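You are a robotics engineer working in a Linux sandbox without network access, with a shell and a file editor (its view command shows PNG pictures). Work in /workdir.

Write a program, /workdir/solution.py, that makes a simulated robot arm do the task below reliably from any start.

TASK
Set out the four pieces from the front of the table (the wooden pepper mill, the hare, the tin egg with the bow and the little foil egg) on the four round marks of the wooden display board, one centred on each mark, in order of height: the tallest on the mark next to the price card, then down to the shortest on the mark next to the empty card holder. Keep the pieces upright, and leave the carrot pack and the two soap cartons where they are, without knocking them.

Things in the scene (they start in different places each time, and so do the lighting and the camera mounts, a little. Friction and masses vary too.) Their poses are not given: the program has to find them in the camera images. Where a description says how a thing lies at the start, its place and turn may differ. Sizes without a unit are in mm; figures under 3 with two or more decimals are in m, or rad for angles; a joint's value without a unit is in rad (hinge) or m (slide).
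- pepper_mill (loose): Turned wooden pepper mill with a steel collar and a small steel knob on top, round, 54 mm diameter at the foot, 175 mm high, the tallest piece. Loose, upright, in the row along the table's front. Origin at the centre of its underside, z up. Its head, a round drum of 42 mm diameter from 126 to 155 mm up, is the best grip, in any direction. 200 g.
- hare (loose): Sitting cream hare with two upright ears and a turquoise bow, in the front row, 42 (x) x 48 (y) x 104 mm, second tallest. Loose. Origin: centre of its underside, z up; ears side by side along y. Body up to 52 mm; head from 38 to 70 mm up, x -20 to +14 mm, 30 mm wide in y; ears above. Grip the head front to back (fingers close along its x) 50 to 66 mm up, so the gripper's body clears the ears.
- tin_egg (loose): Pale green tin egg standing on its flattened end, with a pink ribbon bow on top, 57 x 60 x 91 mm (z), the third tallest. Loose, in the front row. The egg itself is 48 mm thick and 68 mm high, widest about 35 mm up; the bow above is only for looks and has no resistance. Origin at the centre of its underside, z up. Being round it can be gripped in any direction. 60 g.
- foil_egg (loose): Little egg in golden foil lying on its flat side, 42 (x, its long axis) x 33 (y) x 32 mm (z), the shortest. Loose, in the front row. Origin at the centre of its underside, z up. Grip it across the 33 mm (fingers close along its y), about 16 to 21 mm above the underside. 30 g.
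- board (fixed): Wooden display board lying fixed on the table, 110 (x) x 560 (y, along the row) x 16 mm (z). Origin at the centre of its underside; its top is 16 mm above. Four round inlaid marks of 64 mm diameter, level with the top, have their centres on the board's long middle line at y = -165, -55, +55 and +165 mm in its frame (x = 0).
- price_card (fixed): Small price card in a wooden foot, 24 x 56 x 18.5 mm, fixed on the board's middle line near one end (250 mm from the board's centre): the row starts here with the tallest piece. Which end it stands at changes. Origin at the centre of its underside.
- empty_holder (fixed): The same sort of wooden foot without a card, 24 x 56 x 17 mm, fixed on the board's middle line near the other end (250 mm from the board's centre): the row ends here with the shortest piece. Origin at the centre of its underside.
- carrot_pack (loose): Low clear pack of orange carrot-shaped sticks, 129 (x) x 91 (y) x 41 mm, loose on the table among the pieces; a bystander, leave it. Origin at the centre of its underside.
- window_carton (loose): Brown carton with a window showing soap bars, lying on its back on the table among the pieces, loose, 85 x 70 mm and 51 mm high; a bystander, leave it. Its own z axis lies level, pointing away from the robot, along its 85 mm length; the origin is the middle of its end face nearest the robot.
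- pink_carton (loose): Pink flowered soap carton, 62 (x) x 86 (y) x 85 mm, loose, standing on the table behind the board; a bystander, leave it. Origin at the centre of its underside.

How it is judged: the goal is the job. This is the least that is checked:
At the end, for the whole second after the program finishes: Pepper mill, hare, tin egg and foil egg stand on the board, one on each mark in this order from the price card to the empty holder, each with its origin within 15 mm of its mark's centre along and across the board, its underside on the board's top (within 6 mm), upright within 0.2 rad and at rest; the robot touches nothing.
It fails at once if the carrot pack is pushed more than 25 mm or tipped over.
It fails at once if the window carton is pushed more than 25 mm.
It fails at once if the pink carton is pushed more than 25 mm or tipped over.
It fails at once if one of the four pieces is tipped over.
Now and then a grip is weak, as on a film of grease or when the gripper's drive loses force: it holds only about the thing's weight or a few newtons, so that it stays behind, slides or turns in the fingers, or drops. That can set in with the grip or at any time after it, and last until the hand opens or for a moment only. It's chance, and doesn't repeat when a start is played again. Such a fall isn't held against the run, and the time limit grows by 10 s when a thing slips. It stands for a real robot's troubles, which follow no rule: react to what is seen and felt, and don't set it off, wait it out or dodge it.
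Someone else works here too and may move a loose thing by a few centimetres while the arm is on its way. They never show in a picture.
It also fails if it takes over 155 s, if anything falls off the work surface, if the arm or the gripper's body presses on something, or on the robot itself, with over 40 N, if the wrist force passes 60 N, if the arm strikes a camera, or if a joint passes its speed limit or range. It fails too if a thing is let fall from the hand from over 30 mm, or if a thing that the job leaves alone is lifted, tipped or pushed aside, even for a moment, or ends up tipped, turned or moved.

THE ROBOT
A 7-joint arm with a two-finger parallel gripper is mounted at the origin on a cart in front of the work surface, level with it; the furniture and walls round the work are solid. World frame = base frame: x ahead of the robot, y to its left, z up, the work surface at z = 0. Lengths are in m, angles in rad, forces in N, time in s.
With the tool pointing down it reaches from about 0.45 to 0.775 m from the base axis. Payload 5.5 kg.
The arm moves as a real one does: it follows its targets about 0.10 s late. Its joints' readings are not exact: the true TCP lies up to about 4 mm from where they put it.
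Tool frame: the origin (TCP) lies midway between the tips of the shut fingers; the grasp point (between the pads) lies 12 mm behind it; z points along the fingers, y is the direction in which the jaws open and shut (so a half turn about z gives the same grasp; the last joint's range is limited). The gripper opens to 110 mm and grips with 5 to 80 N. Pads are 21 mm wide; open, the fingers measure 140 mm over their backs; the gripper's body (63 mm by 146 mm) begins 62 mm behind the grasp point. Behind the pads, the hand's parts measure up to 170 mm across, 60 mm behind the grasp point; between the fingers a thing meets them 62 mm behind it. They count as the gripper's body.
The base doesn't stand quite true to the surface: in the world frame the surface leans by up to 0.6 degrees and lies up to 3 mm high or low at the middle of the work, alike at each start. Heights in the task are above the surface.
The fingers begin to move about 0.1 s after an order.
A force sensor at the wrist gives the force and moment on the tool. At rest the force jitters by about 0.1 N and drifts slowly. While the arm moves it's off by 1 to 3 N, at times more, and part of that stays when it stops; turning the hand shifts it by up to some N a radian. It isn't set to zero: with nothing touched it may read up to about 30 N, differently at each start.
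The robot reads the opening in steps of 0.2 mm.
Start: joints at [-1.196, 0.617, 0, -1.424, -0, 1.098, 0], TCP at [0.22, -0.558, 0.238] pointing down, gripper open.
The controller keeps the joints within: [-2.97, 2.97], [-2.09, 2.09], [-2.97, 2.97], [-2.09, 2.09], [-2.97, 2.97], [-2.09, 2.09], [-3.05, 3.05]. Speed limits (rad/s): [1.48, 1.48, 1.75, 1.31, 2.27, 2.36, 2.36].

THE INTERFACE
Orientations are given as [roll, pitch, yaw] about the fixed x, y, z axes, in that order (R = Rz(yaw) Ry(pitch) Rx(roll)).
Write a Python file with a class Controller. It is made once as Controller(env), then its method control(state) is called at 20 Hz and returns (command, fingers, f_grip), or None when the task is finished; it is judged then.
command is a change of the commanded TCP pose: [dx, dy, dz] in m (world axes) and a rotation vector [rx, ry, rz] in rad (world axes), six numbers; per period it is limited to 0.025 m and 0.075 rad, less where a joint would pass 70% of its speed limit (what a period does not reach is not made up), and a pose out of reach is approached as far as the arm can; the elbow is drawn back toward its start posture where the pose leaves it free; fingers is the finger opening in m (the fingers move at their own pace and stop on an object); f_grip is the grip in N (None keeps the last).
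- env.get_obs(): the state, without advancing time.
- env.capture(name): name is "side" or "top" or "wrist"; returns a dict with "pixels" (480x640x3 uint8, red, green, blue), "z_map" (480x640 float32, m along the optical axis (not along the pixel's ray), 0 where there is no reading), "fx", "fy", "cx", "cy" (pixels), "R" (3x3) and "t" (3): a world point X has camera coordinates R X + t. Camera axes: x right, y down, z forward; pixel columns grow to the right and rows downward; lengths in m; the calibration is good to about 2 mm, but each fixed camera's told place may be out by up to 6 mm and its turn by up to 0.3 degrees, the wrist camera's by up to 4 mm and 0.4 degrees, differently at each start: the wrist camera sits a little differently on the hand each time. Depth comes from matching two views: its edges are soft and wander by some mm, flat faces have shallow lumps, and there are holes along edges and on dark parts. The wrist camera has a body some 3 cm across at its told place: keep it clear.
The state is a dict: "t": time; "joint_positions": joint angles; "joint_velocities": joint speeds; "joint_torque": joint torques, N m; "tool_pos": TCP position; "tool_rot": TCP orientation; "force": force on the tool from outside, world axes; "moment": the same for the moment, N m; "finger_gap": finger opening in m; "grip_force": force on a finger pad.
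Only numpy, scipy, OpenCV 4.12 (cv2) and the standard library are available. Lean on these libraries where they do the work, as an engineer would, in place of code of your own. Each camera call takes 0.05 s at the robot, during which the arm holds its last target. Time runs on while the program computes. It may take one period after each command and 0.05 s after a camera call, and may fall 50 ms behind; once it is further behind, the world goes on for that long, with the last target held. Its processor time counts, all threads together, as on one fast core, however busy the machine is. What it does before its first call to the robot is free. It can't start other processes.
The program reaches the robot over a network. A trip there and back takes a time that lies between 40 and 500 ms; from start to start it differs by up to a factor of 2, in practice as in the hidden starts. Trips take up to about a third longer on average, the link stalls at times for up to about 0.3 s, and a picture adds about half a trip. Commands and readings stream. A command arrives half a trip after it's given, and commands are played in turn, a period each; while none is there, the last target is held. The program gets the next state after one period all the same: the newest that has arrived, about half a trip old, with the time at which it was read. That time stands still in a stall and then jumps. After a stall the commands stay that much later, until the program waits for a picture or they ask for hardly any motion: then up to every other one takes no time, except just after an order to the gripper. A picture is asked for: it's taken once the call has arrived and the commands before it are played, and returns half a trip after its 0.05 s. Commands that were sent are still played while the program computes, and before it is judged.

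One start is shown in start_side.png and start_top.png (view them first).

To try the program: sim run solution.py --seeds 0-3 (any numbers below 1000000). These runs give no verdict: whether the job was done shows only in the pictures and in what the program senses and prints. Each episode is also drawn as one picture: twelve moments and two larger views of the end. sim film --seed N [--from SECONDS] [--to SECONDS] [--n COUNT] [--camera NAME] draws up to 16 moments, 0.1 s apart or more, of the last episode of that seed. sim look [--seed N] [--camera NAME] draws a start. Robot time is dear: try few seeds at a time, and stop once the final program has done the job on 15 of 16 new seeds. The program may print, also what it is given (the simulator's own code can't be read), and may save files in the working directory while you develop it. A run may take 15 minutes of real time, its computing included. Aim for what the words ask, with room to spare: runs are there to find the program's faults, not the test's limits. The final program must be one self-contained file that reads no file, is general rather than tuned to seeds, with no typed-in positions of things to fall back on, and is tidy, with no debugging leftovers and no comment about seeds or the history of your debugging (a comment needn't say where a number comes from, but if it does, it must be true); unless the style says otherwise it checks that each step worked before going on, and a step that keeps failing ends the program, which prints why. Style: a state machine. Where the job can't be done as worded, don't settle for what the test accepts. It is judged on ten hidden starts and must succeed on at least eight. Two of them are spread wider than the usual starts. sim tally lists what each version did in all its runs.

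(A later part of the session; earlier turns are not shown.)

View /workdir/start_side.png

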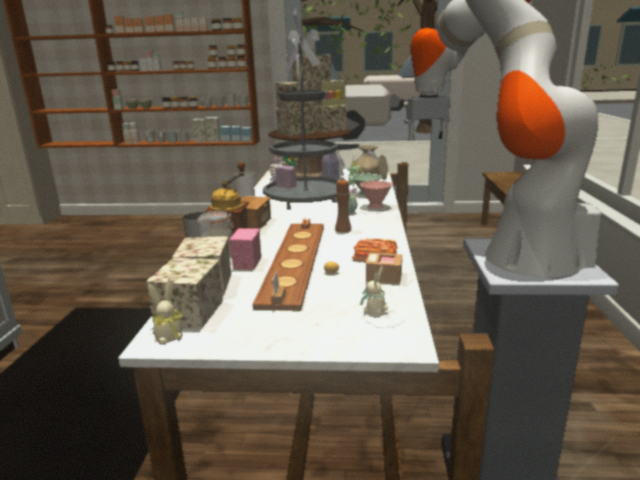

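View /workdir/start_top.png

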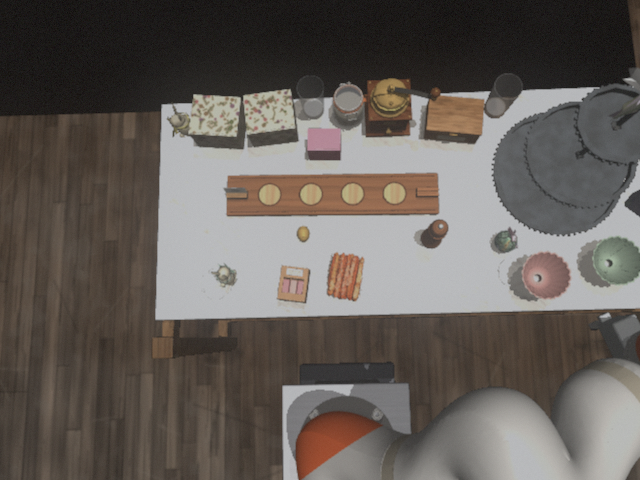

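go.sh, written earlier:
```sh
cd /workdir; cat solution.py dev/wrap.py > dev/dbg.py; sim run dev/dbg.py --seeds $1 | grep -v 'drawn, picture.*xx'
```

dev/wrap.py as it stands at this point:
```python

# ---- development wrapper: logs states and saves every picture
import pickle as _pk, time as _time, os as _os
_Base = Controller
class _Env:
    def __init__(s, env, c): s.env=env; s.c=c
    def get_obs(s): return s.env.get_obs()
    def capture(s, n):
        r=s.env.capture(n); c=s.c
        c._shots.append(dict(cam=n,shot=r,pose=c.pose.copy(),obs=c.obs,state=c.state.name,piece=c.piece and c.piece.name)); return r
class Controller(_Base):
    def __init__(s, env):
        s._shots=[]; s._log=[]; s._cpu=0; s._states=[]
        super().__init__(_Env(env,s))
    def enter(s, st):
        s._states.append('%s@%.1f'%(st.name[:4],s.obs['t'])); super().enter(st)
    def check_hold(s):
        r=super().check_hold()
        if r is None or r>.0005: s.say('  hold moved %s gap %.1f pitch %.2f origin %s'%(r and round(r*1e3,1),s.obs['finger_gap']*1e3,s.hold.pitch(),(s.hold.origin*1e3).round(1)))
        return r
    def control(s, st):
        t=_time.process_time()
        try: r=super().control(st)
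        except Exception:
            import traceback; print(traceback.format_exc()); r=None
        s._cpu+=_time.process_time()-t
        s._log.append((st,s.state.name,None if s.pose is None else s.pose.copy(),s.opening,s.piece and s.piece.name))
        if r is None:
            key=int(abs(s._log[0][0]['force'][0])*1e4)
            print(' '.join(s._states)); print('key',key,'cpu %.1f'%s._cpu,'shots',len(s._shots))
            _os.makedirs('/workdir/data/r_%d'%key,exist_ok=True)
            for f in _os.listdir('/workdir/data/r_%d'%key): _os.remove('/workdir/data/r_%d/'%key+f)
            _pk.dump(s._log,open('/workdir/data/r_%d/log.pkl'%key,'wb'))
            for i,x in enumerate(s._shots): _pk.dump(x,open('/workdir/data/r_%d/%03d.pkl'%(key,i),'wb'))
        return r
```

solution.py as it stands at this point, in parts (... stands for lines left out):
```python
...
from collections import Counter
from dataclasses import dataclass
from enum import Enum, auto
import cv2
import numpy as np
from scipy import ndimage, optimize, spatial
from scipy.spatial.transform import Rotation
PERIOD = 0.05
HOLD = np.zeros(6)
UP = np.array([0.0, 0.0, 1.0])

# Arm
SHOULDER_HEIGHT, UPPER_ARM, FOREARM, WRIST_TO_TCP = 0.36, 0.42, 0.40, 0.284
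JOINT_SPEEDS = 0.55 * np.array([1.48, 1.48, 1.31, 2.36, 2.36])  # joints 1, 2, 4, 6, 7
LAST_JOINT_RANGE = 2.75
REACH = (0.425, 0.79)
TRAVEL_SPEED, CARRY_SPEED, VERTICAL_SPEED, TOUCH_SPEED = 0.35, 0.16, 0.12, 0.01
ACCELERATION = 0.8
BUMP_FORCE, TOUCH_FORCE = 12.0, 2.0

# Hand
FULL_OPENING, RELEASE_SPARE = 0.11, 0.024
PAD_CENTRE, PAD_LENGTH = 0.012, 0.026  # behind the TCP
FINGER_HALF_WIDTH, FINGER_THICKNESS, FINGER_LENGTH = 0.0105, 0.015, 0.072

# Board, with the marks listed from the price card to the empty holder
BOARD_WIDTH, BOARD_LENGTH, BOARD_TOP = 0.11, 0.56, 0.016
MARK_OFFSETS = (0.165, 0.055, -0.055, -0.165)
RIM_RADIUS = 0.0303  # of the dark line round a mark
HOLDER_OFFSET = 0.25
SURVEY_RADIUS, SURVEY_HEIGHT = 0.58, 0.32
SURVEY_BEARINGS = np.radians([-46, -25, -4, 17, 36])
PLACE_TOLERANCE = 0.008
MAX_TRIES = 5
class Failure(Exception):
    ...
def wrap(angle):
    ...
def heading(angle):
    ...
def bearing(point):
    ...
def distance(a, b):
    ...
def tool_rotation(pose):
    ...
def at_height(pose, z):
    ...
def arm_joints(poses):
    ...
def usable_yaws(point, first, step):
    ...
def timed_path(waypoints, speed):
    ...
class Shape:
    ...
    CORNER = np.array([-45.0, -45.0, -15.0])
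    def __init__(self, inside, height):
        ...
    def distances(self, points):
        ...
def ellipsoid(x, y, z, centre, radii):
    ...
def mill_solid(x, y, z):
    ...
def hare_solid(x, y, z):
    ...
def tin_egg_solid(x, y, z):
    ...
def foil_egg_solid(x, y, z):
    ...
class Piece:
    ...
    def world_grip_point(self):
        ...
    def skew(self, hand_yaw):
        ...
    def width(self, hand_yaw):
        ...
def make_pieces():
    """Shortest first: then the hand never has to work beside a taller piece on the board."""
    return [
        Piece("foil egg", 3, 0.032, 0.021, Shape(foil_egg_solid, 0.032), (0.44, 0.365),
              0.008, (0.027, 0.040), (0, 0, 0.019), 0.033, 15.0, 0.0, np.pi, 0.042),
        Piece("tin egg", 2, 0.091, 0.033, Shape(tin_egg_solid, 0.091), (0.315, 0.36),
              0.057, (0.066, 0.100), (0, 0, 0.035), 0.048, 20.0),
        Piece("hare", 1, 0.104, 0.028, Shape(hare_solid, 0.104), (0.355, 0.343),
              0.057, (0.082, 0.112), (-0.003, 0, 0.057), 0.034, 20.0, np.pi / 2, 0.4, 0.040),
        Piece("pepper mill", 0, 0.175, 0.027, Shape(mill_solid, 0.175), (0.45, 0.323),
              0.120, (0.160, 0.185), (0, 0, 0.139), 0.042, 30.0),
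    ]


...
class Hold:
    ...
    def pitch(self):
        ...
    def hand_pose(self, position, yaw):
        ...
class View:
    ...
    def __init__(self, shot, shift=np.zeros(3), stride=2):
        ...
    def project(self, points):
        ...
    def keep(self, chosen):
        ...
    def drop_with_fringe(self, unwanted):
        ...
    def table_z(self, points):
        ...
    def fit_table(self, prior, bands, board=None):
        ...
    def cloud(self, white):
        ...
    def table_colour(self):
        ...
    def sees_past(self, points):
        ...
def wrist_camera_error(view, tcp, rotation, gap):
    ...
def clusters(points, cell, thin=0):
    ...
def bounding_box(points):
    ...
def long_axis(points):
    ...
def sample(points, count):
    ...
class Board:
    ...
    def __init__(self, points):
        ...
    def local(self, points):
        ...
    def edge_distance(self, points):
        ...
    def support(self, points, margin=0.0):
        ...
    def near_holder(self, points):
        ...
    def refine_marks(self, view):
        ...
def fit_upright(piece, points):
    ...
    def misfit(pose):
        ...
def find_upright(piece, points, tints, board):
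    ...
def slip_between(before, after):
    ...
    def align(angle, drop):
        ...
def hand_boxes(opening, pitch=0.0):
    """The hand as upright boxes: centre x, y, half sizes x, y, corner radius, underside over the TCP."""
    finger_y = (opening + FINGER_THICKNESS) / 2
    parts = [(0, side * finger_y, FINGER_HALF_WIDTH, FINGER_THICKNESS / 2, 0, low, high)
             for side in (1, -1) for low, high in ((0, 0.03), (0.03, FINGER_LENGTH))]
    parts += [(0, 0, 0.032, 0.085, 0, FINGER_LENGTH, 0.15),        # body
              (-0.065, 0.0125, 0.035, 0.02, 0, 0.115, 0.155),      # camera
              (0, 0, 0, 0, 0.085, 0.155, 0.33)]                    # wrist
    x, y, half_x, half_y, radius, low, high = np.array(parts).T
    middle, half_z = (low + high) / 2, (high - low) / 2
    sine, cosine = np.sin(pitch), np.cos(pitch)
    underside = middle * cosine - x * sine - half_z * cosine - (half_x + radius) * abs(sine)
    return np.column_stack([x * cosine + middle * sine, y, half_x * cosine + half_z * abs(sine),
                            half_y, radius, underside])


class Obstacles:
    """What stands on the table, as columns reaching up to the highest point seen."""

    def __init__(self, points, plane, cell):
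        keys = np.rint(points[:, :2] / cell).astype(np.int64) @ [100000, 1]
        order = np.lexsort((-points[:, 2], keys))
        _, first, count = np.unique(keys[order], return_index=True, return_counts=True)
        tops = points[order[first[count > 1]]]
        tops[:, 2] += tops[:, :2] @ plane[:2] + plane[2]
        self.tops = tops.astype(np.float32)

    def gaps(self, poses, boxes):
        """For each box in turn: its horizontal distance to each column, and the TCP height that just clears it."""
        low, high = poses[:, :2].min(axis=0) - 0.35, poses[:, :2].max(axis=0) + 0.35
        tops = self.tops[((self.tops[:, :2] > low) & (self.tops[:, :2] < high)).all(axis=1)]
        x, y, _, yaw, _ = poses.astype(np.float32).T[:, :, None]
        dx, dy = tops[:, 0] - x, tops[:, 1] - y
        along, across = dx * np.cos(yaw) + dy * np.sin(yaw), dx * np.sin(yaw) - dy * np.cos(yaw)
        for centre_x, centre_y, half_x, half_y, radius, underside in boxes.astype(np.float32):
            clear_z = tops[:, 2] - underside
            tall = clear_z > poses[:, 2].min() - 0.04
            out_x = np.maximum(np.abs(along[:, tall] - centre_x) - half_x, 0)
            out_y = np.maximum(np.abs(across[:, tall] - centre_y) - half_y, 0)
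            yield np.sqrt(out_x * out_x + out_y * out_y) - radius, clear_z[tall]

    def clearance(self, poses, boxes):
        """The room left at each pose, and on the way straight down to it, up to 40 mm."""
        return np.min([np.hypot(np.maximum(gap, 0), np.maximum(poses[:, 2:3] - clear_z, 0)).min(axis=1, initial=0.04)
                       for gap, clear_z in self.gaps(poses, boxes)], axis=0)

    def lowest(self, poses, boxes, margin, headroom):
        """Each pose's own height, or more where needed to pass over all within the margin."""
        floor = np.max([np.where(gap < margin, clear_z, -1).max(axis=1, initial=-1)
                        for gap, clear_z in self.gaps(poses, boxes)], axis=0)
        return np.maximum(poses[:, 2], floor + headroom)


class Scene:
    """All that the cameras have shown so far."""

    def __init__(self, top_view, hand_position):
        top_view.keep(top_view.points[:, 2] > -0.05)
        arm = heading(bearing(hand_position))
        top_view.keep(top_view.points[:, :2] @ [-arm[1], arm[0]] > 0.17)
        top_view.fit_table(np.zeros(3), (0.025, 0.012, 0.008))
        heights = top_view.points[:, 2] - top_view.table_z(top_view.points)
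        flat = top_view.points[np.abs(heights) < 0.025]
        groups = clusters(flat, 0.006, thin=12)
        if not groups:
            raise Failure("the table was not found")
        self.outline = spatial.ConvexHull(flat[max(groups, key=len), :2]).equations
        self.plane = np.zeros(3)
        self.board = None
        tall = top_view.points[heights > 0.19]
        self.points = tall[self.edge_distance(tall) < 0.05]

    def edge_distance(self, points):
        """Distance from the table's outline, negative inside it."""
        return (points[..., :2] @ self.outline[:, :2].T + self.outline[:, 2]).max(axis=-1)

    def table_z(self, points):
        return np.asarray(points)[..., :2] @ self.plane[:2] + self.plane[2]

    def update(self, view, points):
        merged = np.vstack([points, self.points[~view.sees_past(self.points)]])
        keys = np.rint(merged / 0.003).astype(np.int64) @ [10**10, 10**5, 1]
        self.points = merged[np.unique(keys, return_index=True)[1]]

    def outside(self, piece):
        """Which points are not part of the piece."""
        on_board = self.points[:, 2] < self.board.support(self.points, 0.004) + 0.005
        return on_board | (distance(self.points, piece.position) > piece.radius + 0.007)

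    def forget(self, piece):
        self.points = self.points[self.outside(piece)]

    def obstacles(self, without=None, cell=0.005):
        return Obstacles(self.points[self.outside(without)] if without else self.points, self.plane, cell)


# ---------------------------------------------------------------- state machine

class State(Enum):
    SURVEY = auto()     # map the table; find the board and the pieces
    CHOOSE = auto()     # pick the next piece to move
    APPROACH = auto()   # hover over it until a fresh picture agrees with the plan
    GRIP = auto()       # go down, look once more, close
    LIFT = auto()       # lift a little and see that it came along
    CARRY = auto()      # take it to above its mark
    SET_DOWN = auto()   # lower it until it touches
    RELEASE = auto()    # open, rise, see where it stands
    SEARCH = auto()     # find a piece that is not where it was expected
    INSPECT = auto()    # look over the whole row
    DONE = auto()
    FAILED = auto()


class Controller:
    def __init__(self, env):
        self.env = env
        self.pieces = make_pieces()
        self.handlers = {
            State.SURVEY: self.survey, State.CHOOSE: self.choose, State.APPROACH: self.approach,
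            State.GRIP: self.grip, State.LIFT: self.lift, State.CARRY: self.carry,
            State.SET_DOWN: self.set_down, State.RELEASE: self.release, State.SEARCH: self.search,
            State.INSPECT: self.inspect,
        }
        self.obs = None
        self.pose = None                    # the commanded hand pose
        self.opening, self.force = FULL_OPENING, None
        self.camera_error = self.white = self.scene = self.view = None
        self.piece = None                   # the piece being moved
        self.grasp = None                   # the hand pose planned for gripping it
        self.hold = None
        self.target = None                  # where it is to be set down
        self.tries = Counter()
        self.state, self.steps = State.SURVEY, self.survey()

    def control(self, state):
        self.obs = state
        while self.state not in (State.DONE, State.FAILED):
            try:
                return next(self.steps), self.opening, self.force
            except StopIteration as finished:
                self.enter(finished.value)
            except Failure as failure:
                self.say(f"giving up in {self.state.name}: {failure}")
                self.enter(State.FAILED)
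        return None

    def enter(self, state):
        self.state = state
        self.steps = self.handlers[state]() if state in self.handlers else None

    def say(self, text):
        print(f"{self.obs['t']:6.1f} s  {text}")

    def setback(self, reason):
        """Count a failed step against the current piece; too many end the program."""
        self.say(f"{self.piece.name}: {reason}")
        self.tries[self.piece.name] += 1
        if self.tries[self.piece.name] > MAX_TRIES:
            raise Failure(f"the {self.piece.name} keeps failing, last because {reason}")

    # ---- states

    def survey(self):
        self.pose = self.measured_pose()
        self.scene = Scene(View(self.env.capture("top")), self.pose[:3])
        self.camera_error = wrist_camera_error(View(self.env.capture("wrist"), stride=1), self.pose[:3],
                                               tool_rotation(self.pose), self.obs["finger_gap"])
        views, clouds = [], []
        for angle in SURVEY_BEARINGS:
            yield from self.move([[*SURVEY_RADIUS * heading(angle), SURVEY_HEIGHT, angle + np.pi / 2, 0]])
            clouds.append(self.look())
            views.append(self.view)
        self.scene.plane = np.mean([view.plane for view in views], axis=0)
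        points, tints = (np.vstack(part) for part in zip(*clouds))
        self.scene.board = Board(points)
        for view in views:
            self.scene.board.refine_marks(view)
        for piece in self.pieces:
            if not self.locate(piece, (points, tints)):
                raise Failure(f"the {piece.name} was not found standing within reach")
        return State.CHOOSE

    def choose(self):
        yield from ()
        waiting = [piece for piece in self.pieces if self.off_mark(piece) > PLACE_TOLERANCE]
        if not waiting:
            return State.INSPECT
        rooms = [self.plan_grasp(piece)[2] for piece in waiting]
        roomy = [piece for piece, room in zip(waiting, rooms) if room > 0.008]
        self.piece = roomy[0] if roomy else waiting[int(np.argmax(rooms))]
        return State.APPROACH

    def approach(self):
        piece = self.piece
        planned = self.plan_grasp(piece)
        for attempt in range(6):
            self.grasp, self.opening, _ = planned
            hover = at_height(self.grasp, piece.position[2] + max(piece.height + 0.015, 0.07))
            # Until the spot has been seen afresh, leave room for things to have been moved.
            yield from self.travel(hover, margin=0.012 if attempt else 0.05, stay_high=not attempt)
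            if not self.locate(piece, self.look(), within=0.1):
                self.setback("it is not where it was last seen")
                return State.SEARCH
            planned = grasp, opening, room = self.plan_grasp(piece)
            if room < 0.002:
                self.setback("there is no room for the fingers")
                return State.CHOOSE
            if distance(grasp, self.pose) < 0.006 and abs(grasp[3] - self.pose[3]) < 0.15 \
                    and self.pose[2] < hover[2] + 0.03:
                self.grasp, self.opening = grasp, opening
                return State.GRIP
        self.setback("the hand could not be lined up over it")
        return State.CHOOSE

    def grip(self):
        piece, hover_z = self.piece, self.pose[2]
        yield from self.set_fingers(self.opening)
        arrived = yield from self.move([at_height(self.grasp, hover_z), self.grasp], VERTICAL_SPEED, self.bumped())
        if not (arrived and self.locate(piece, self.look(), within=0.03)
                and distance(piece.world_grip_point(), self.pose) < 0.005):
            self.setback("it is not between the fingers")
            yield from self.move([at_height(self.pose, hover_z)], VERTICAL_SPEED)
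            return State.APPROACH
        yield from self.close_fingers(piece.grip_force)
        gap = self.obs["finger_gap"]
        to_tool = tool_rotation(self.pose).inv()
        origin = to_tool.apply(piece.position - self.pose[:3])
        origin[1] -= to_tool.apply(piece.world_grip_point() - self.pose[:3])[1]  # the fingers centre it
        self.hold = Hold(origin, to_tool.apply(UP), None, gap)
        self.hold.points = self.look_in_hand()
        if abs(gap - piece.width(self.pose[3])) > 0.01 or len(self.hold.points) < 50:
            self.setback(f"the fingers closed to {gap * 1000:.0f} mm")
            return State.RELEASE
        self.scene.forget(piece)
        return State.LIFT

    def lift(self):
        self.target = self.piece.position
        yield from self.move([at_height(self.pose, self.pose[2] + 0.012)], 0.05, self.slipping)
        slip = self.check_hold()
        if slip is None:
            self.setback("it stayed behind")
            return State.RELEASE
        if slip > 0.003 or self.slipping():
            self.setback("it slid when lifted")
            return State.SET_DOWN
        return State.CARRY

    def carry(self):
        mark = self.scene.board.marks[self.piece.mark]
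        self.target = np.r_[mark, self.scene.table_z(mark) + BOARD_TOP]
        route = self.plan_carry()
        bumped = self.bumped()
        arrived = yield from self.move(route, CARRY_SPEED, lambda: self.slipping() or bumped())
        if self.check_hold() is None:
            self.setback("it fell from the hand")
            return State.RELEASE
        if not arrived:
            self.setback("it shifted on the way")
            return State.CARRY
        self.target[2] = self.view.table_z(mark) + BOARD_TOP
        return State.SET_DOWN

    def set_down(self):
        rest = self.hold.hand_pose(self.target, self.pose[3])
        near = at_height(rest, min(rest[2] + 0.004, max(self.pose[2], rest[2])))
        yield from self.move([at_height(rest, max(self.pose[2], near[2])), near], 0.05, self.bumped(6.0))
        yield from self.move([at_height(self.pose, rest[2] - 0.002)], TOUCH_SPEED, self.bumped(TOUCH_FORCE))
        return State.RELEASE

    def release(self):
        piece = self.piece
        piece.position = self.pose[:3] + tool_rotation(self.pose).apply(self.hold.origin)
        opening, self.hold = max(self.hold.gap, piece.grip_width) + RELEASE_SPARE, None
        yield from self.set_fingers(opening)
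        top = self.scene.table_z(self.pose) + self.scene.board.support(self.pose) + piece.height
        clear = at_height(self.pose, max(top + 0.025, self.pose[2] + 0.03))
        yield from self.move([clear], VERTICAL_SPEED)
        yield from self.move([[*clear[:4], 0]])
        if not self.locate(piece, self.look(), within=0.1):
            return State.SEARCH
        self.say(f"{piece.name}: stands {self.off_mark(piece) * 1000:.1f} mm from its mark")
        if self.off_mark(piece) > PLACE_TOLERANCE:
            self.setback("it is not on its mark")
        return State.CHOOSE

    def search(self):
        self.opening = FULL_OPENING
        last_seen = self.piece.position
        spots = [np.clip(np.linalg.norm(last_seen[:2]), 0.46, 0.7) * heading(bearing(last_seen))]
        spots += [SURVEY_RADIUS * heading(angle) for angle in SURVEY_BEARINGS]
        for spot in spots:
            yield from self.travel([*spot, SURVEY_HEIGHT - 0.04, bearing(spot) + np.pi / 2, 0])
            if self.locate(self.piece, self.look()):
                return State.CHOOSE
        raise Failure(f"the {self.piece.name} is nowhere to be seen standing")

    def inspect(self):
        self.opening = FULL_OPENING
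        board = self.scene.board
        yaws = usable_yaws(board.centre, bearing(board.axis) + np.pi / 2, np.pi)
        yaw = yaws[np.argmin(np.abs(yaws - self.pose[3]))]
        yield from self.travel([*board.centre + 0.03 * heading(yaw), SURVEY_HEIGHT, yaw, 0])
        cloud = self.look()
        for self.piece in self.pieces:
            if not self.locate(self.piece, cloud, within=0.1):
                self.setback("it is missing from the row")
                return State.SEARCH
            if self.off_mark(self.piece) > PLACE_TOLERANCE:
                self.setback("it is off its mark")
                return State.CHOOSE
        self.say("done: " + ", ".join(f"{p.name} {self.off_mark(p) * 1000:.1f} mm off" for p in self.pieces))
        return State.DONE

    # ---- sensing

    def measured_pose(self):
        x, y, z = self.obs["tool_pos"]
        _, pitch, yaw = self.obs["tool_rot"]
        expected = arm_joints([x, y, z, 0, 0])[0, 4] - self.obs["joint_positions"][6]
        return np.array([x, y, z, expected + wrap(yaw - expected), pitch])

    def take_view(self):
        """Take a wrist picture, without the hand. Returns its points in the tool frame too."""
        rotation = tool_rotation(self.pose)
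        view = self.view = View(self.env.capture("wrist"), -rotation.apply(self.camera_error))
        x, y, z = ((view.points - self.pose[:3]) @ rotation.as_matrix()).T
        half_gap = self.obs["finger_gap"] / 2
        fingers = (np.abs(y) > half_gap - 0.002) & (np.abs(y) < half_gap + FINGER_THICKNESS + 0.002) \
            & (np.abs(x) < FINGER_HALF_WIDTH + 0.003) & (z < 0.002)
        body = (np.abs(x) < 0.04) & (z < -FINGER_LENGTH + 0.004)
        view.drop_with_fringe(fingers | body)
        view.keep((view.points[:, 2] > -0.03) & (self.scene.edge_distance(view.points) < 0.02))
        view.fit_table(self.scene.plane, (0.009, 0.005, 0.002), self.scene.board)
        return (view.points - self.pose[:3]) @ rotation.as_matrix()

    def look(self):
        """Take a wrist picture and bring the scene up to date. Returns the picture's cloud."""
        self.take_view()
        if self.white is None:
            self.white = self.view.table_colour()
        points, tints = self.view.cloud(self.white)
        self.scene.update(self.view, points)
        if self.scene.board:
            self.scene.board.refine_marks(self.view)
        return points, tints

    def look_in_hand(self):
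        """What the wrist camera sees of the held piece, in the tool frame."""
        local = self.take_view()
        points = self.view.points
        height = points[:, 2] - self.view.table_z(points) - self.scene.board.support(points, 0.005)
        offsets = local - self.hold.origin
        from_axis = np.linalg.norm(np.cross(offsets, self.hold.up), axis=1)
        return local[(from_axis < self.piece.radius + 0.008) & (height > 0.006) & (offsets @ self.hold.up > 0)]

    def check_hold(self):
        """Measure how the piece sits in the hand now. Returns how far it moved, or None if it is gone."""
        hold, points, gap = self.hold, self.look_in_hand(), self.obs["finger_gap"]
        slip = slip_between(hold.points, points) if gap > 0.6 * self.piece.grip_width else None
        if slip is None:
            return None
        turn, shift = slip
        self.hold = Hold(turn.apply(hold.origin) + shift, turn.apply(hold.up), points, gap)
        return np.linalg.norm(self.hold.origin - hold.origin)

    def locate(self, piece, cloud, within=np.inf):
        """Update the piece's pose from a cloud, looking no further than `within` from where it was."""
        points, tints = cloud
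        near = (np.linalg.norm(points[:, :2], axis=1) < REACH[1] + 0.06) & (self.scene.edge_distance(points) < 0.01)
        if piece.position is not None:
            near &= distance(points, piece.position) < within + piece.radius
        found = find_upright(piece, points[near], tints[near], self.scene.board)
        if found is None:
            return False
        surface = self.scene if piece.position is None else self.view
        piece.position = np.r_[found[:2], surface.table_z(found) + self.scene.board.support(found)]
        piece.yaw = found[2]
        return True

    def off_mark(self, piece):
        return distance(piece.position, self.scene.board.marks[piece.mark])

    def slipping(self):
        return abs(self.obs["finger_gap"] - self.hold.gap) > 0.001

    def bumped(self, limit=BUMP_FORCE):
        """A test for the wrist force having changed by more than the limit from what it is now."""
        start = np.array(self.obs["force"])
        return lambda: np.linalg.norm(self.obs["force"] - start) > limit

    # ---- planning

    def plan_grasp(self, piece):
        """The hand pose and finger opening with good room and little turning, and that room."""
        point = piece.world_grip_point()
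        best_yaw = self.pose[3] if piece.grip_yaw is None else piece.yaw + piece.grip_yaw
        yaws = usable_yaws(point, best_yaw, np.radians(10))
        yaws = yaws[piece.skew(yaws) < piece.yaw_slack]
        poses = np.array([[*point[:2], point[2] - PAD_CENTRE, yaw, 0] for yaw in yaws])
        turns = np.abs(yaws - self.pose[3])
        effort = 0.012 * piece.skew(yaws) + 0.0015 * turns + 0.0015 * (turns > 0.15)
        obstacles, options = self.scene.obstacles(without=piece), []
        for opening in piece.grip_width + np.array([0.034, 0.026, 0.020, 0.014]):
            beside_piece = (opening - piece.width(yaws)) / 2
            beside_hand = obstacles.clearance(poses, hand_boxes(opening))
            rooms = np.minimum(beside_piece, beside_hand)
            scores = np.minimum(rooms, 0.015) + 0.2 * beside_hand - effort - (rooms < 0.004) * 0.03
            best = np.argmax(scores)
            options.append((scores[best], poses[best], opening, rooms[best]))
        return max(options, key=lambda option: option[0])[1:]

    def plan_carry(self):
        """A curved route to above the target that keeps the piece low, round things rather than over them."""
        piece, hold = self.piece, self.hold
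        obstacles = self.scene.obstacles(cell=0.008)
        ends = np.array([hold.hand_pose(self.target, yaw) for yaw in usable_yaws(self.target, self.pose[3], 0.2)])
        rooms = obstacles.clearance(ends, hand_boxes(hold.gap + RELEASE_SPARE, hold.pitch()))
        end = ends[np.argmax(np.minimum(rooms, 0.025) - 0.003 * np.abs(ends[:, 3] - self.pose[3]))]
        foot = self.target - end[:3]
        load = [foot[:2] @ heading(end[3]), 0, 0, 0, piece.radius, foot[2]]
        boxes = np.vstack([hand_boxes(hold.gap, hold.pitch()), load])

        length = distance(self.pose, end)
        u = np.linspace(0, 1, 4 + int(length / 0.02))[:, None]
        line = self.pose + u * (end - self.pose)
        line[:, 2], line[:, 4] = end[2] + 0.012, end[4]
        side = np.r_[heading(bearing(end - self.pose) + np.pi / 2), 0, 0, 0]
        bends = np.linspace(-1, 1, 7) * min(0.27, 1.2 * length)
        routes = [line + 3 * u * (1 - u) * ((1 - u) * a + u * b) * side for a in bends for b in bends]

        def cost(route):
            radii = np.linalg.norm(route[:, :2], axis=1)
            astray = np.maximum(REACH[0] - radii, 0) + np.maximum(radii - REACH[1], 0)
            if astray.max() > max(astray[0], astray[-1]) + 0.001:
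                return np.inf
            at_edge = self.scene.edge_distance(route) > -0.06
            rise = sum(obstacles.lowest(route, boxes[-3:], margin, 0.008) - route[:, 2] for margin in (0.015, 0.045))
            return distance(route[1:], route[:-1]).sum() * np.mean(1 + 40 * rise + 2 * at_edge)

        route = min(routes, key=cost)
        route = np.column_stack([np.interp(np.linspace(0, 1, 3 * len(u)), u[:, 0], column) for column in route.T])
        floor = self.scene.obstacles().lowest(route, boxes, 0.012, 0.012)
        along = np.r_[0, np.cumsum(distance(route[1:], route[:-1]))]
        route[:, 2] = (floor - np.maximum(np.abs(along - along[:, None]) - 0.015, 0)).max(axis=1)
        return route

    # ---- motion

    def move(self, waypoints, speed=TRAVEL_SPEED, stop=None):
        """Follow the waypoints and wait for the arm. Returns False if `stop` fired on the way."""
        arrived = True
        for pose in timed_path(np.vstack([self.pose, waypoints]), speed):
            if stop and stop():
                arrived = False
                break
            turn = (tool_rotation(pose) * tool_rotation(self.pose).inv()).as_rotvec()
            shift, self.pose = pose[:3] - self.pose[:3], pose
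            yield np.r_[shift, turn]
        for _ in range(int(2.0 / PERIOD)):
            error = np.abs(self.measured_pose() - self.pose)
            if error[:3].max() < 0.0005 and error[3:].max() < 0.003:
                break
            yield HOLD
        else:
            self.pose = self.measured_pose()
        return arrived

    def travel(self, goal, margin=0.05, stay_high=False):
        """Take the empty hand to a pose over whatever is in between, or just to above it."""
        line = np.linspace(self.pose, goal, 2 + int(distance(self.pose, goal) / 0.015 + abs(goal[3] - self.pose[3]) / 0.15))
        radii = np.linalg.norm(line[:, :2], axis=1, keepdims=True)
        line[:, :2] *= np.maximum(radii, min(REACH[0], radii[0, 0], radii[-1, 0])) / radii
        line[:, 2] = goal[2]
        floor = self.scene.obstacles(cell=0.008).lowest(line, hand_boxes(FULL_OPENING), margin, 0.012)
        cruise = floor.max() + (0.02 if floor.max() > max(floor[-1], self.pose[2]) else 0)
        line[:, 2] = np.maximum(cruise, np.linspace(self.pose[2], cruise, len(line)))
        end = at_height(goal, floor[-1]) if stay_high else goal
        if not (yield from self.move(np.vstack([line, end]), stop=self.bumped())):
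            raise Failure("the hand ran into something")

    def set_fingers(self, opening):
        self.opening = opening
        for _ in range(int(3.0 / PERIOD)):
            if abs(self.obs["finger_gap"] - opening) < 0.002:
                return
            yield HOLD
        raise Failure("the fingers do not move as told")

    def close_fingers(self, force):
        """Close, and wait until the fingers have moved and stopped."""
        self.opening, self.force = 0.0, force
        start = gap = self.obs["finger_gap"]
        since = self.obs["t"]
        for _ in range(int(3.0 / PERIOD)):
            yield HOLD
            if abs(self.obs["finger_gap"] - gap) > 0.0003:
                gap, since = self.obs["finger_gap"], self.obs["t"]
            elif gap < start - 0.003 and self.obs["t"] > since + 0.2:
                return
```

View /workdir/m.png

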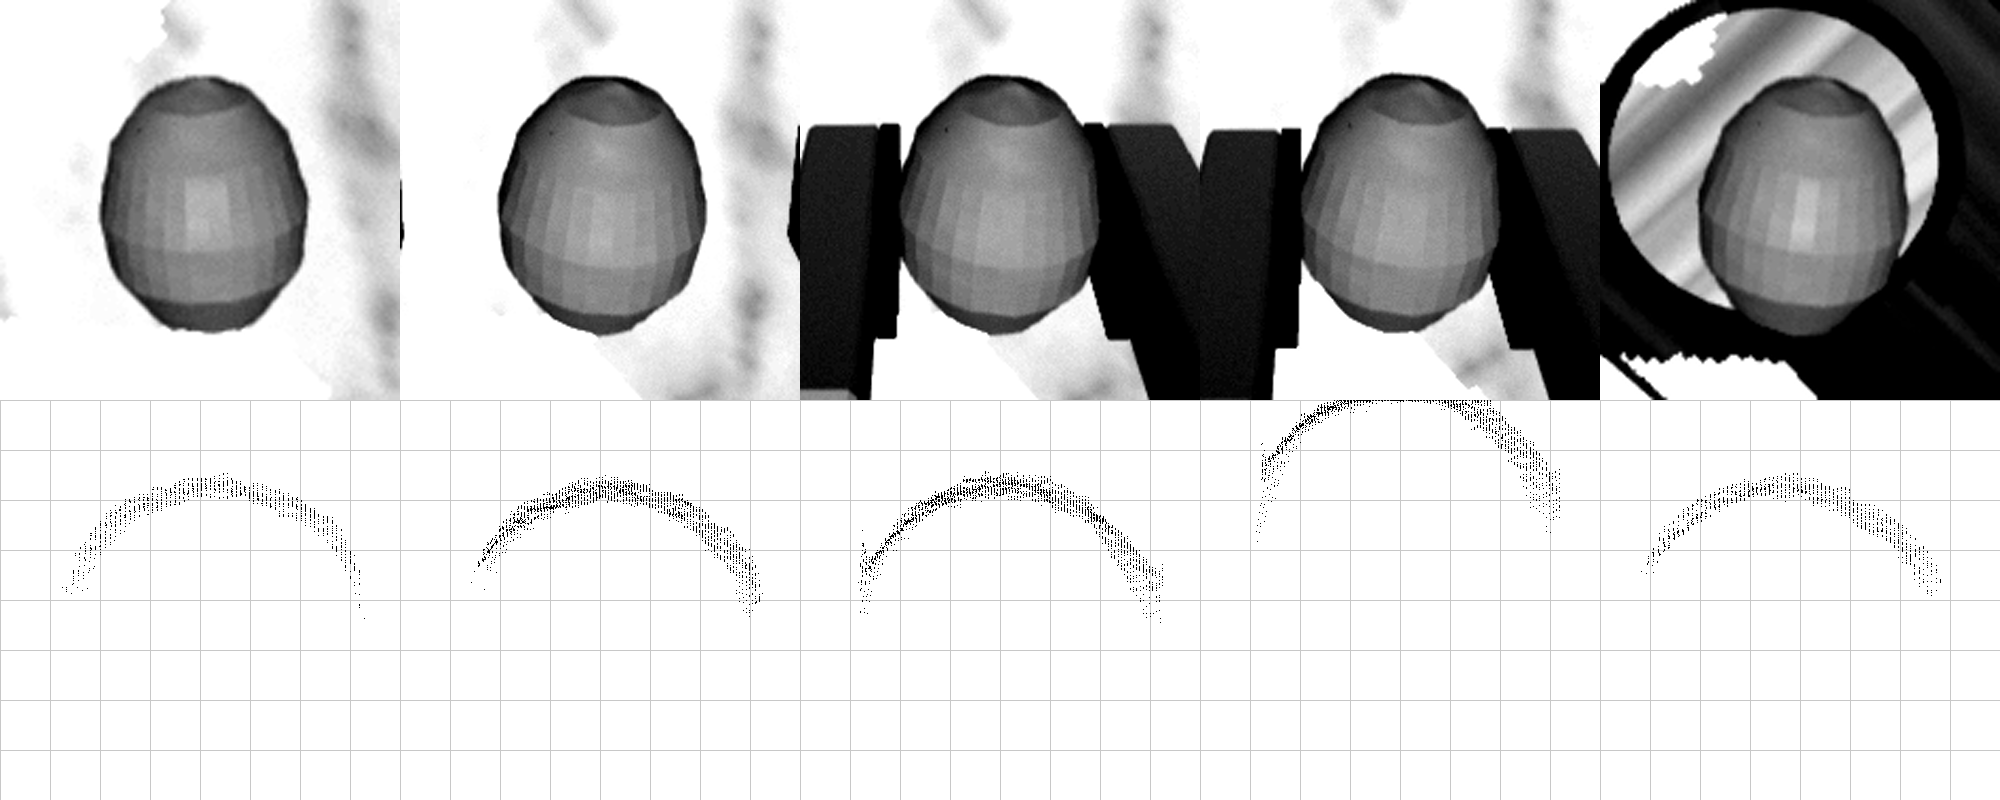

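```bash
cd /workdir/dev; cat > z2.py <<'E'
import sys,pickle,glob; sys.path.insert(0,'/workdir')
import numpy as np, cv2, solution as S
from scipy.optimize import least_squares
np.set_printoptions(precision=1,suppress=True)
key=sys.argv[1]; ims=[]
for i in sys.argv[2:]:
    d=pickle.load(open(f'/workdir/data/r_{key}/{int(i):03d}.pkl','rb')); px=d['shot']['pixels'].astype(np.float32)
    v=S.View(d['shot'],stride=1); ch=v.colours/(v.colours.sum(1,keepdims=True)+1); R=S.tool_rotation(d['pose']).as_matrix()
    L=(v.points-d['pose'][:3])@R
    v.fit_table(np.zeros(3),(.009,.004,.002)); h=v.points[:,2]-v.table_z(v.points)
    base=.016 if d['state'] in('RELEASE','CARRY') else 0
    m=(np.hypot(L[:,0],L[:,1])<.026)&(h>base+.018)&(ch[:,2]<.25); Q=L[m]
    f=least_squares(lambda p:(np.linalg.norm((Q-p)/[.021,.016,.016],axis=1)-1)*.016,Q.mean(0)+[0,0,.012],loss='cauchy',f_scale=.001,gtol=None).x
    # unroll the surface about the long axis
    a,x=np.meshgrid(np.radians(np.arange(-80,80,.4)),np.arange(-.0205,.019,.0001)); r=.016*np.sqrt(1-(x/.021)**2)
    W=(np.c_[x.ravel(),(r*np.sin(a)).ravel(),(-r*np.cos(a)).ravel()]+f)@R.T+d['pose'][:3]
    uv,_=v.project(W); g=cv2.remap(px[...,0].copy(),uv.reshape(*a.shape,2).astype(np.float32),None,cv2.INTER_CUBIC)
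    g=np.clip((g/cv2.GaussianBlur(g,(0,0),12)-1)*1500+128,0,255).astype(np.uint8); g[:8,::25]=255; ims.append(g); print(i,d['state'],f*1e3,d['pose']*1e3)
cv2.imwrite('/workdir/m.png',np.vstack([np.hstack(ims[:3]),np.hstack(ims[3:6])]))
E
python3 z2.py 26730 7 8 9 10 11 12
```

View /workdir/m.png

```text
7 APPROACH [ 2.1  1.6 52.5] [457.1  55.8  68.9 817.2   0. ]
8 GRIP [ 0.6  0.9 -9.7] [458.   56.5   6.6 936.8   0. ]
9 GRIP [  0.6   0.4 -10.1] [458.   56.5   6.6 936.8   0. ]
10 LIFT [ 1.   0.2 -7.7] [458.   56.5  18.6 936.8   0. ]
11 CARRY [ 0.8  0.2 -7.7] [559.8 245.5  38.3 936.8 -45.1]
12 RELEASE [ 0.8 -1.8 40. ] [560.2 245.9  70.2 936.9   0. ]
```

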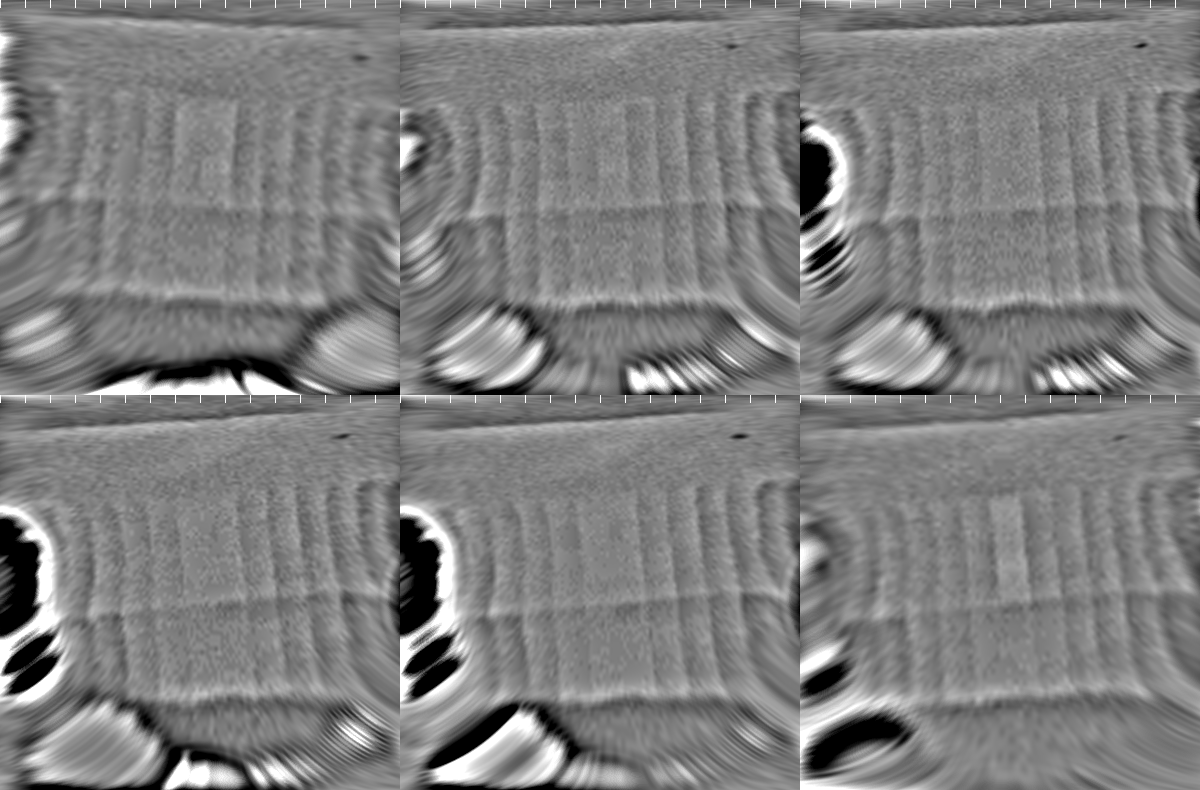

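```bash
cd /workdir; python3 - <<'E'
s=open('solution.py').read()
def rep(a,b):
    global s
    assert s.count(a)==1,(a,s.count(a)); s=s.replace(a,b)
def between(a,b,new):
    global s
    i=s.index(a); j=s.index(b,i) if b else len(s); s=s[:i]+new+s[j:]
rep("TRAVEL_SPEED, CARRY_SPEED, VERTICAL_SPEED, TOUCH_SPEED = 0.35, 0.16, 0.12, 0.01","TRAVEL_SPEED, CARRY_SPEED, VERTICAL_SPEED, NEAR_SPEED = 0.35, 0.14, 0.12, 0.04")
rep("BUMP_FORCE, TOUCH_FORCE = 12.0, 2.0\n","BUMP_FORCE, TOUCH_FORCE = 12.0, 2.5\nSTIFFNESS = 30000.0  # N/m, of the arm pressing down\n")
rep("FULL_OPENING, RELEASE_SPARE = 0.11, 0.024\n","FULL_OPENING, RELEASE_SPARE = 0.11, 0.024\nGENTLE_FINGER_SPEED = 0.025\n")
rep("0.033, 15.0, 0.0","0.032, 10.0, 0.0"); rep("0.048, 20.0)","0.048, 12.0)"); rep("0.034, 20.0,","0.034, 12.0,"); rep("0.042, 30.0)","0.042, 18.0)")
rep("    SET_DOWN = auto() ","    RESCUE = auto()     # the grip is failing: go to the nearest free spot\n    SET_DOWN = auto() ")
rep("""            State.SET_DOWN: self.set_down, State.RELEASE: self.release, State.SEARCH: self.search,
            State.INSPECT: self.inspect,
""","""            State.RESCUE: self.rescue, State.SET_DOWN: self.set_down, State.RELEASE: self.release,
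            State.SEARCH: self.search, State.INSPECT: self.inspect,
""")
rep("        self.target = None                  # where it is to be set down\n","        self.route = None                   # the hand poses along which it is carried\n        self.target = None                  # where it is to be set down\n")
rep("yield from self.close_fingers(piece.grip_force)","yield from self.close_fingers(piece.width(self.pose[3]), piece.grip_force)")
rep("""        self.scene.forget(piece)
        return State.LIFT
""","""        if self.slipping():
            self.setback("the grip is weak")
            return State.RELEASE
        self.scene.forget(piece)
        return State.LIFT
""")
rep("self.pose[2] + 0.012)], 0.05, self.slipping)","self.pose[2] + 0.012)], NEAR_SPEED, self.slipping)")
between("        route = self.plan_carry()","    def release","""        self.route = self.plan_carry()
        bumped = self.bumped()
        arrived = yield from self.move(self.route, CARRY_SPEED, lambda: self.slipping() or bumped())
        if self.check_hold() is None:
            self.setback("it fell from the hand")
            return State.RELEASE
        if not arrived:
            self.setback("the grip gave way while carrying it")
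            return State.RESCUE
        self.target[2] = self.view.table_z(mark) + BOARD_TOP
        return State.SET_DOWN

    def rescue(self):
        path, self.target = self.plan_rescue()
        if len(path) > 1:
            yield from self.move(path, CARRY_SPEED / 2)
            if self.check_hold() is None:
                return State.RELEASE
        self.target[2] = self.view.table_z(self.target) + self.scene.board.support(self.target)
        return State.SET_DOWN

    def set_down(self):
        rest = self.hold.hand_pose(self.target, self.pose[3])
        near = at_height(rest, rest[2] + 0.001)
        free = self.obs["force"][2]
        yield from self.move([at_height(rest, max(self.pose[2], near[2])), near], NEAR_SPEED, self.bumped(6.0))
        # The arm is stiff and its readings come late, so feel for the surface in small steps.
        while True:
            pressure = (yield from self.steady_force())[2] - free
            if pressure > TOUCH_FORCE or self.pose[2] < rest[2] - 0.0015:
                break
            yield from self.move([at_height(self.pose, self.pose[2] - 0.0004)], NEAR_SPEED)
        if pressure > TOUCH_FORCE:
            yield from self.move([at_height(self.pose, self.pose[2] + (pressure - 1) / STIFFNESS)], NEAR_SPEED)
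        elif (self.check_hold() or 0) > 0.003:
            self.setback("it moved in the fingers and does not touch down")
            return State.SET_DOWN
        return State.RELEASE

""")
rep("""        opening, self.hold = max(self.hold.gap, piece.grip_width) + RELEASE_SPARE, None
        yield from self.set_fingers(opening)
""","""        self.hold, self.opening = None, self.obs["finger_gap"] - 0.001
        yield from self.ease_fingers(self.opening + 0.006)
        yield from self.set_fingers(max(self.obs["finger_gap"], piece.grip_width) + RELEASE_SPARE)
""")
rep("""        return abs(self.obs["finger_gap"] - self.hold.gap) > 0.001
""","""        return abs(self.obs["finger_gap"] - self.hold.gap) > 0.001 or self.obs["grip_force"] < 0.5 * self.force

    def steady_force(self):
        \"\"\"Wait for the last command to take effect, and average the wrist force.\"\"\"
        yield from self.wait(self.round_trip + 0.1)
        readings = []
        for _ in range(2):
            readings.append(self.obs["force"])
            yield HOLD
        return np.mean(readings, axis=0)
""")
rep("""        self.scene = Scene(View(self.env.capture("top")), self.pose[:3])
""","""        self.scene = Scene(View(self.env.capture("top")), self.pose[:3])
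""")
rep("    # ---- motion\n","""    def plan_rescue(self):
        \"\"\"The part of the route that leads to the nearest spot where the piece can stand, and that spot.\"\"\"
        piece, hold, board = self.piece, self.hold, self.scene.board
        spots = self.route[:, :3] + [tool_rotation(pose).apply(hold.origin) for pose in self.route]
        spots[:, 2] = self.scene.table_z(spots) + board.support(spots)
        rests = np.array([hold.hand_pose(spot, pose[3]) for spot, pose in zip(spots, self.route)])
        hand = hand_boxes(hold.gap + RELEASE_SPARE, hold.pitch())
        load = load_box(piece, spots[0] - rests[0, :3] + 0.012 * UP, rests[0, 3])
        free = self.scene.obstacles().clearance(rests, np.vstack([hand, load])) > 0.004
        free &= (np.abs(board.edge_distance(spots)) > 0.03) & (self.scene.edge_distance(spots) < -0.03)
        free[[0, -1]] = True
        here = np.argmin(distance(self.route, self.pose))
        there = min(np.flatnonzero(free), key=lambda k: abs(k - here))
        path = self.route[np.linspace(here, there, abs(there - here) + 1).astype(int)]
        return path, spots[there]

    # ---- motion
""")
rep("""        foot = self.target - end[:3]
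        load = [foot[:2] @ heading(end[3]), 0, 0, 0, piece.radius, foot[2]]
        boxes = np.vstack([hand_boxes(hold.gap, hold.pitch()), load])
""","""        boxes = np.vstack([hand_boxes(hold.gap, hold.pitch()), load_box(piece, self.target - end[:3], end[3])])
""")
rep("class Obstacles:",'''def load_box(piece, foot, yaw):
    """A held piece as one more box, given where its foot is from the TCP."""
    return np.array([foot[:2] @ heading(yaw), 0, 0, 0, piece.radius, foot[2]])


class Obstacles:''')
between("        for _ in range(int(2.0 / PERIOD)):","    def travel","""        for waited in range(int(2.0 / PERIOD)):
            error = np.abs(self.measured_pose() - self.pose)
            pressing = np.linalg.norm(self.obs["force"] - start_force) > BUMP_FORCE
            if (error[:3].max() < 0.0005 and error[3:].max() < 0.003) or pressing:
                return arrived
            yield HOLD
        self.pose = self.measured_pose()  # the robot did not take all of the commands
        return arrived

    def wait(self, duration):
        end = self.obs["t"] + duration
        while self.obs["t"] < end:
            yield HOLD

""".replace("for waited in","for _ in"))
rep("        arrived = True\n","        arrived, start_force = True, np.array(self.obs[\"force\"])\n")
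between("    def close_fingers",None,'''    def ease_fingers(self, opening):
        steps = 1 + int(abs(opening - self.opening) / GENTLE_FINGER_SPEED / PERIOD)
        for self.opening in np.linspace(self.opening, opening, steps + 1)[1:]:
            yield HOLD

    def close_fingers(self, width, force):
        """Close gently on a piece of this width, and wait until the fingers have stopped."""
        self.opening, self.force = min(self.opening, width + 0.010), force
        yield from self.wait(0.15)
        yield from self.ease_fingers(width - 0.004)
        self.opening = 0.0
        yield from self.wait(self.round_trip + 0.1)
        gap = np.inf
        while abs(self.obs["finger_gap"] - gap) > 0.0003:
            gap = self.obs["finger_gap"]
            yield from self.wait(0.12)
''')
rep("""        view = self.view = View(self.env.capture("wrist"), -rotation.apply(self.camera_error))
""","""        asked, shot = self.env.get_obs()["t"], self.env.capture("wrist")
        self.picture_times.append(self.env.get_obs()["t"] - asked)
        view = self.view = View(shot, -rotation.apply(self.camera_error))
""")
rep("        self.tries = Counter()\n","        self.tries = Counter()\n        self.picture_times = []\n")
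rep("    def measured_pose(self):",'''    @property
    def round_trip(self):
        """The network's delay there and back; a picture takes about one and a half of these."""
        return np.median(self.picture_times) / 1.5

    def measured_pose(self):''')
open('solution.py','w').write(s)
E
sed -i "s/print('key',key,/print('key',key,'trip %.2f'%s.round_trip,/" dev/wrap.py; bash dev/go.sh 1-4
```

```text
seed 1: ran (77.12 s, 1.4 s of it while the program computed)
  peaks (forces smoothed over 0.04 s; joint_speed as a share of its limit): {'wrist_N': 11.79, 'joint_speed': 0.54}
  printed:
      13.8 s  foil egg: the grip is weak
      15.7 s  foil egg: stands 215.9 mm from its mark
      15.7 s  foil egg: it is not on its mark
      28.2 s  foil egg: stands 2.1 mm from its mark
      43.3 s  tin egg: stands 1.3 mm from its mark
      57.5 s  hare: stands 1.0 mm from its mark
      73.2 s  pepper mill: stands 0.3 mm from its mark
      75.3 s  done: foil egg 6.4 mm off, tin egg 1.7 mm off, hare 0.2 mm off, pepper mill 0.9 mm off
    CHOO@8.6 APPR@8.6 GRIP@11.0 RELE@13.8 CHOO@15.7 APPR@15.7 GRIP@16.6 LIFT@19.4 CARR@20.4 SET_@22.8 RELE@26.5 CHOO@28.2 APPR@28.2 GRIP@29.9 LIFT@32.7 CARR@33.6 SET_@37.5 RELE@41.3 CHOO@43.3 APPR@43.3 GRIP@45.4 LIFT@48.2 CARR@49.1 SET_@51.8 RELE@55.5 CHOO@57.5 APPR@57.5 GRIP@61.3 LIFT@63.9 CARR@64.8 SET_@68.2 RELE@71.3 CHOO@73.2 INSP@73.2 DONE@75.3
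    key 26730 trip 0.18 cpu 2.8 shots 37
seed 2: ran (72.0 s, 1.41 s of it while the program computed)
  peaks (forces smoothed over 0.04 s; joint_speed as a share of its limit): {'wrist_N': 6.34, 'joint_speed': 0.56}; upsets: ['pepper_mill was moved 19 mm at 17.6 s']
  printed:
      23.9 s  foil egg: stands 1.6 mm from its mark
      38.8 s  tin egg: stands 0.6 mm from its mark
      54.1 s  hare: stands 0.3 mm from its mark
      68.5 s  pepper mill: stands 0.1 mm from its mark
      70.2 s  done: foil egg 1.3 mm off, tin egg 0.3 mm off, hare 0.5 mm off, pepper mill 0.1 mm off
    CHOO@8.0 APPR@8.0 GRIP@11.5 LIFT@14.0 CARR@14.8 SET_@18.8 RELE@22.3 CHOO@23.9 APPR@23.9 GRIP@26.2 LIFT@28.8 CARR@29.6 SET_@33.5 RELE@36.9 CHOO@38.8 APPR@38.8 GRIP@42.0 LIFT@44.8 CARR@45.7 SET_@49.0 RELE@52.3 CHOO@54.1 APPR@54.1 GRIP@56.8 LIFT@59.2 CARR@60.0 SET_@64.0 RELE@66.8 CHOO@68.5 INSP@68.5 DONE@70.2
    key 6881 trip 0.14 cpu 2.5 shots 34
seed 3: ran (74.52 s, 1.03 s of it while the program computed)
  peaks (forces smoothed over 0.04 s; joint_speed as a share of its limit): {'wrist_N': 8.69, 'joint_speed': 0.54}; upsets: ['pepper_mill was moved 25 mm at 10.1 s']
  printed:
      26.3 s  foil egg: stands 2.2 mm from its mark
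      40.8 s  tin egg: stands 0.7 mm from its mark
      54.4 s  hare: stands 0.6 mm from its mark
      70.7 s  pepper mill: stands 4.9 mm from its mark
      72.8 s  done: foil egg 2.9 mm off, tin egg 2.0 mm off, hare 1.8 mm off, pepper mill 6.2 mm off
    CHOO@8.5 APPR@8.5 GRIP@12.0 LIFT@14.9 CARR@15.8 SET_@20.5 RELE@24.6 CHOO@26.3 APPR@26.3 GRIP@28.4 LIFT@31.1 CARR@32.0 SET_@34.7 RELE@38.9 CHOO@40.8 APPR@40.8 GRIP@42.6 LIFT@45.3 CARR@46.2 SET_@48.9 RELE@52.5 CHOO@54.4 APPR@54.4 GRIP@57.5 LIFT@60.0 CARR@60.9 SET_@66.3 RELE@68.9 CHOO@70.7 INSP@70.7 DONE@72.8
    key 83806 trip 0.17 cpu 2.5 shots 33
seed 4: ran (78.81 s, 1.11 s of it while the program computed)
  peaks (forces smoothed over 0.04 s; joint_speed as a share of its limit): {'wrist_N': 10.12, 'joint_speed': 0.54}
  printed:
      25.0 s  tin egg: stands 1.3 mm from its mark
      39.8 s  hare: stands 1.0 mm from its mark
      54.6 s  pepper mill: stands 0.5 mm from its mark
      73.5 s  foil egg: stands 2.0 mm from its mark
      76.8 s  done: foil egg 3.5 mm off, tin egg 3.3 mm off, hare 1.7 mm off, pepper mill 1.2 mm off
    CHOO@9.3 APPR@9.3 GRIP@11.3 LIFT@14.3 CARR@15.3 SET_@18.9 RELE@23.0 CHOO@25.0 APPR@25.0 GRIP@26.6 LIFT@29.6 CARR@30.6 SET_@33.6 RELE@37.8 CHOO@39.8 APPR@39.8 GRIP@42.1 LIFT@44.8 CARR@45.8 SET_@48.6 RELE@52.7 CHOO@54.6 APPR@54.6 GRIP@58.4 LIFT@61.3 CARR@62.3 SET_@67.7 RELE@71.8 CHOO@73.5 INSP@73.5 DONE@76.8
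    key 208315 trip 0.21 cpu 2.6 shots 33
seed 1 drawn, picture: /workdir/pics/film_16_1.png
seed 2 drawn, picture: /workdir/pics/film_16_2.png
seed 3 drawn, picture: /workdir/pics/film_16_3.png
seed 4 drawn, picture: /workdir/pics/film_16_4.png
4 run
```

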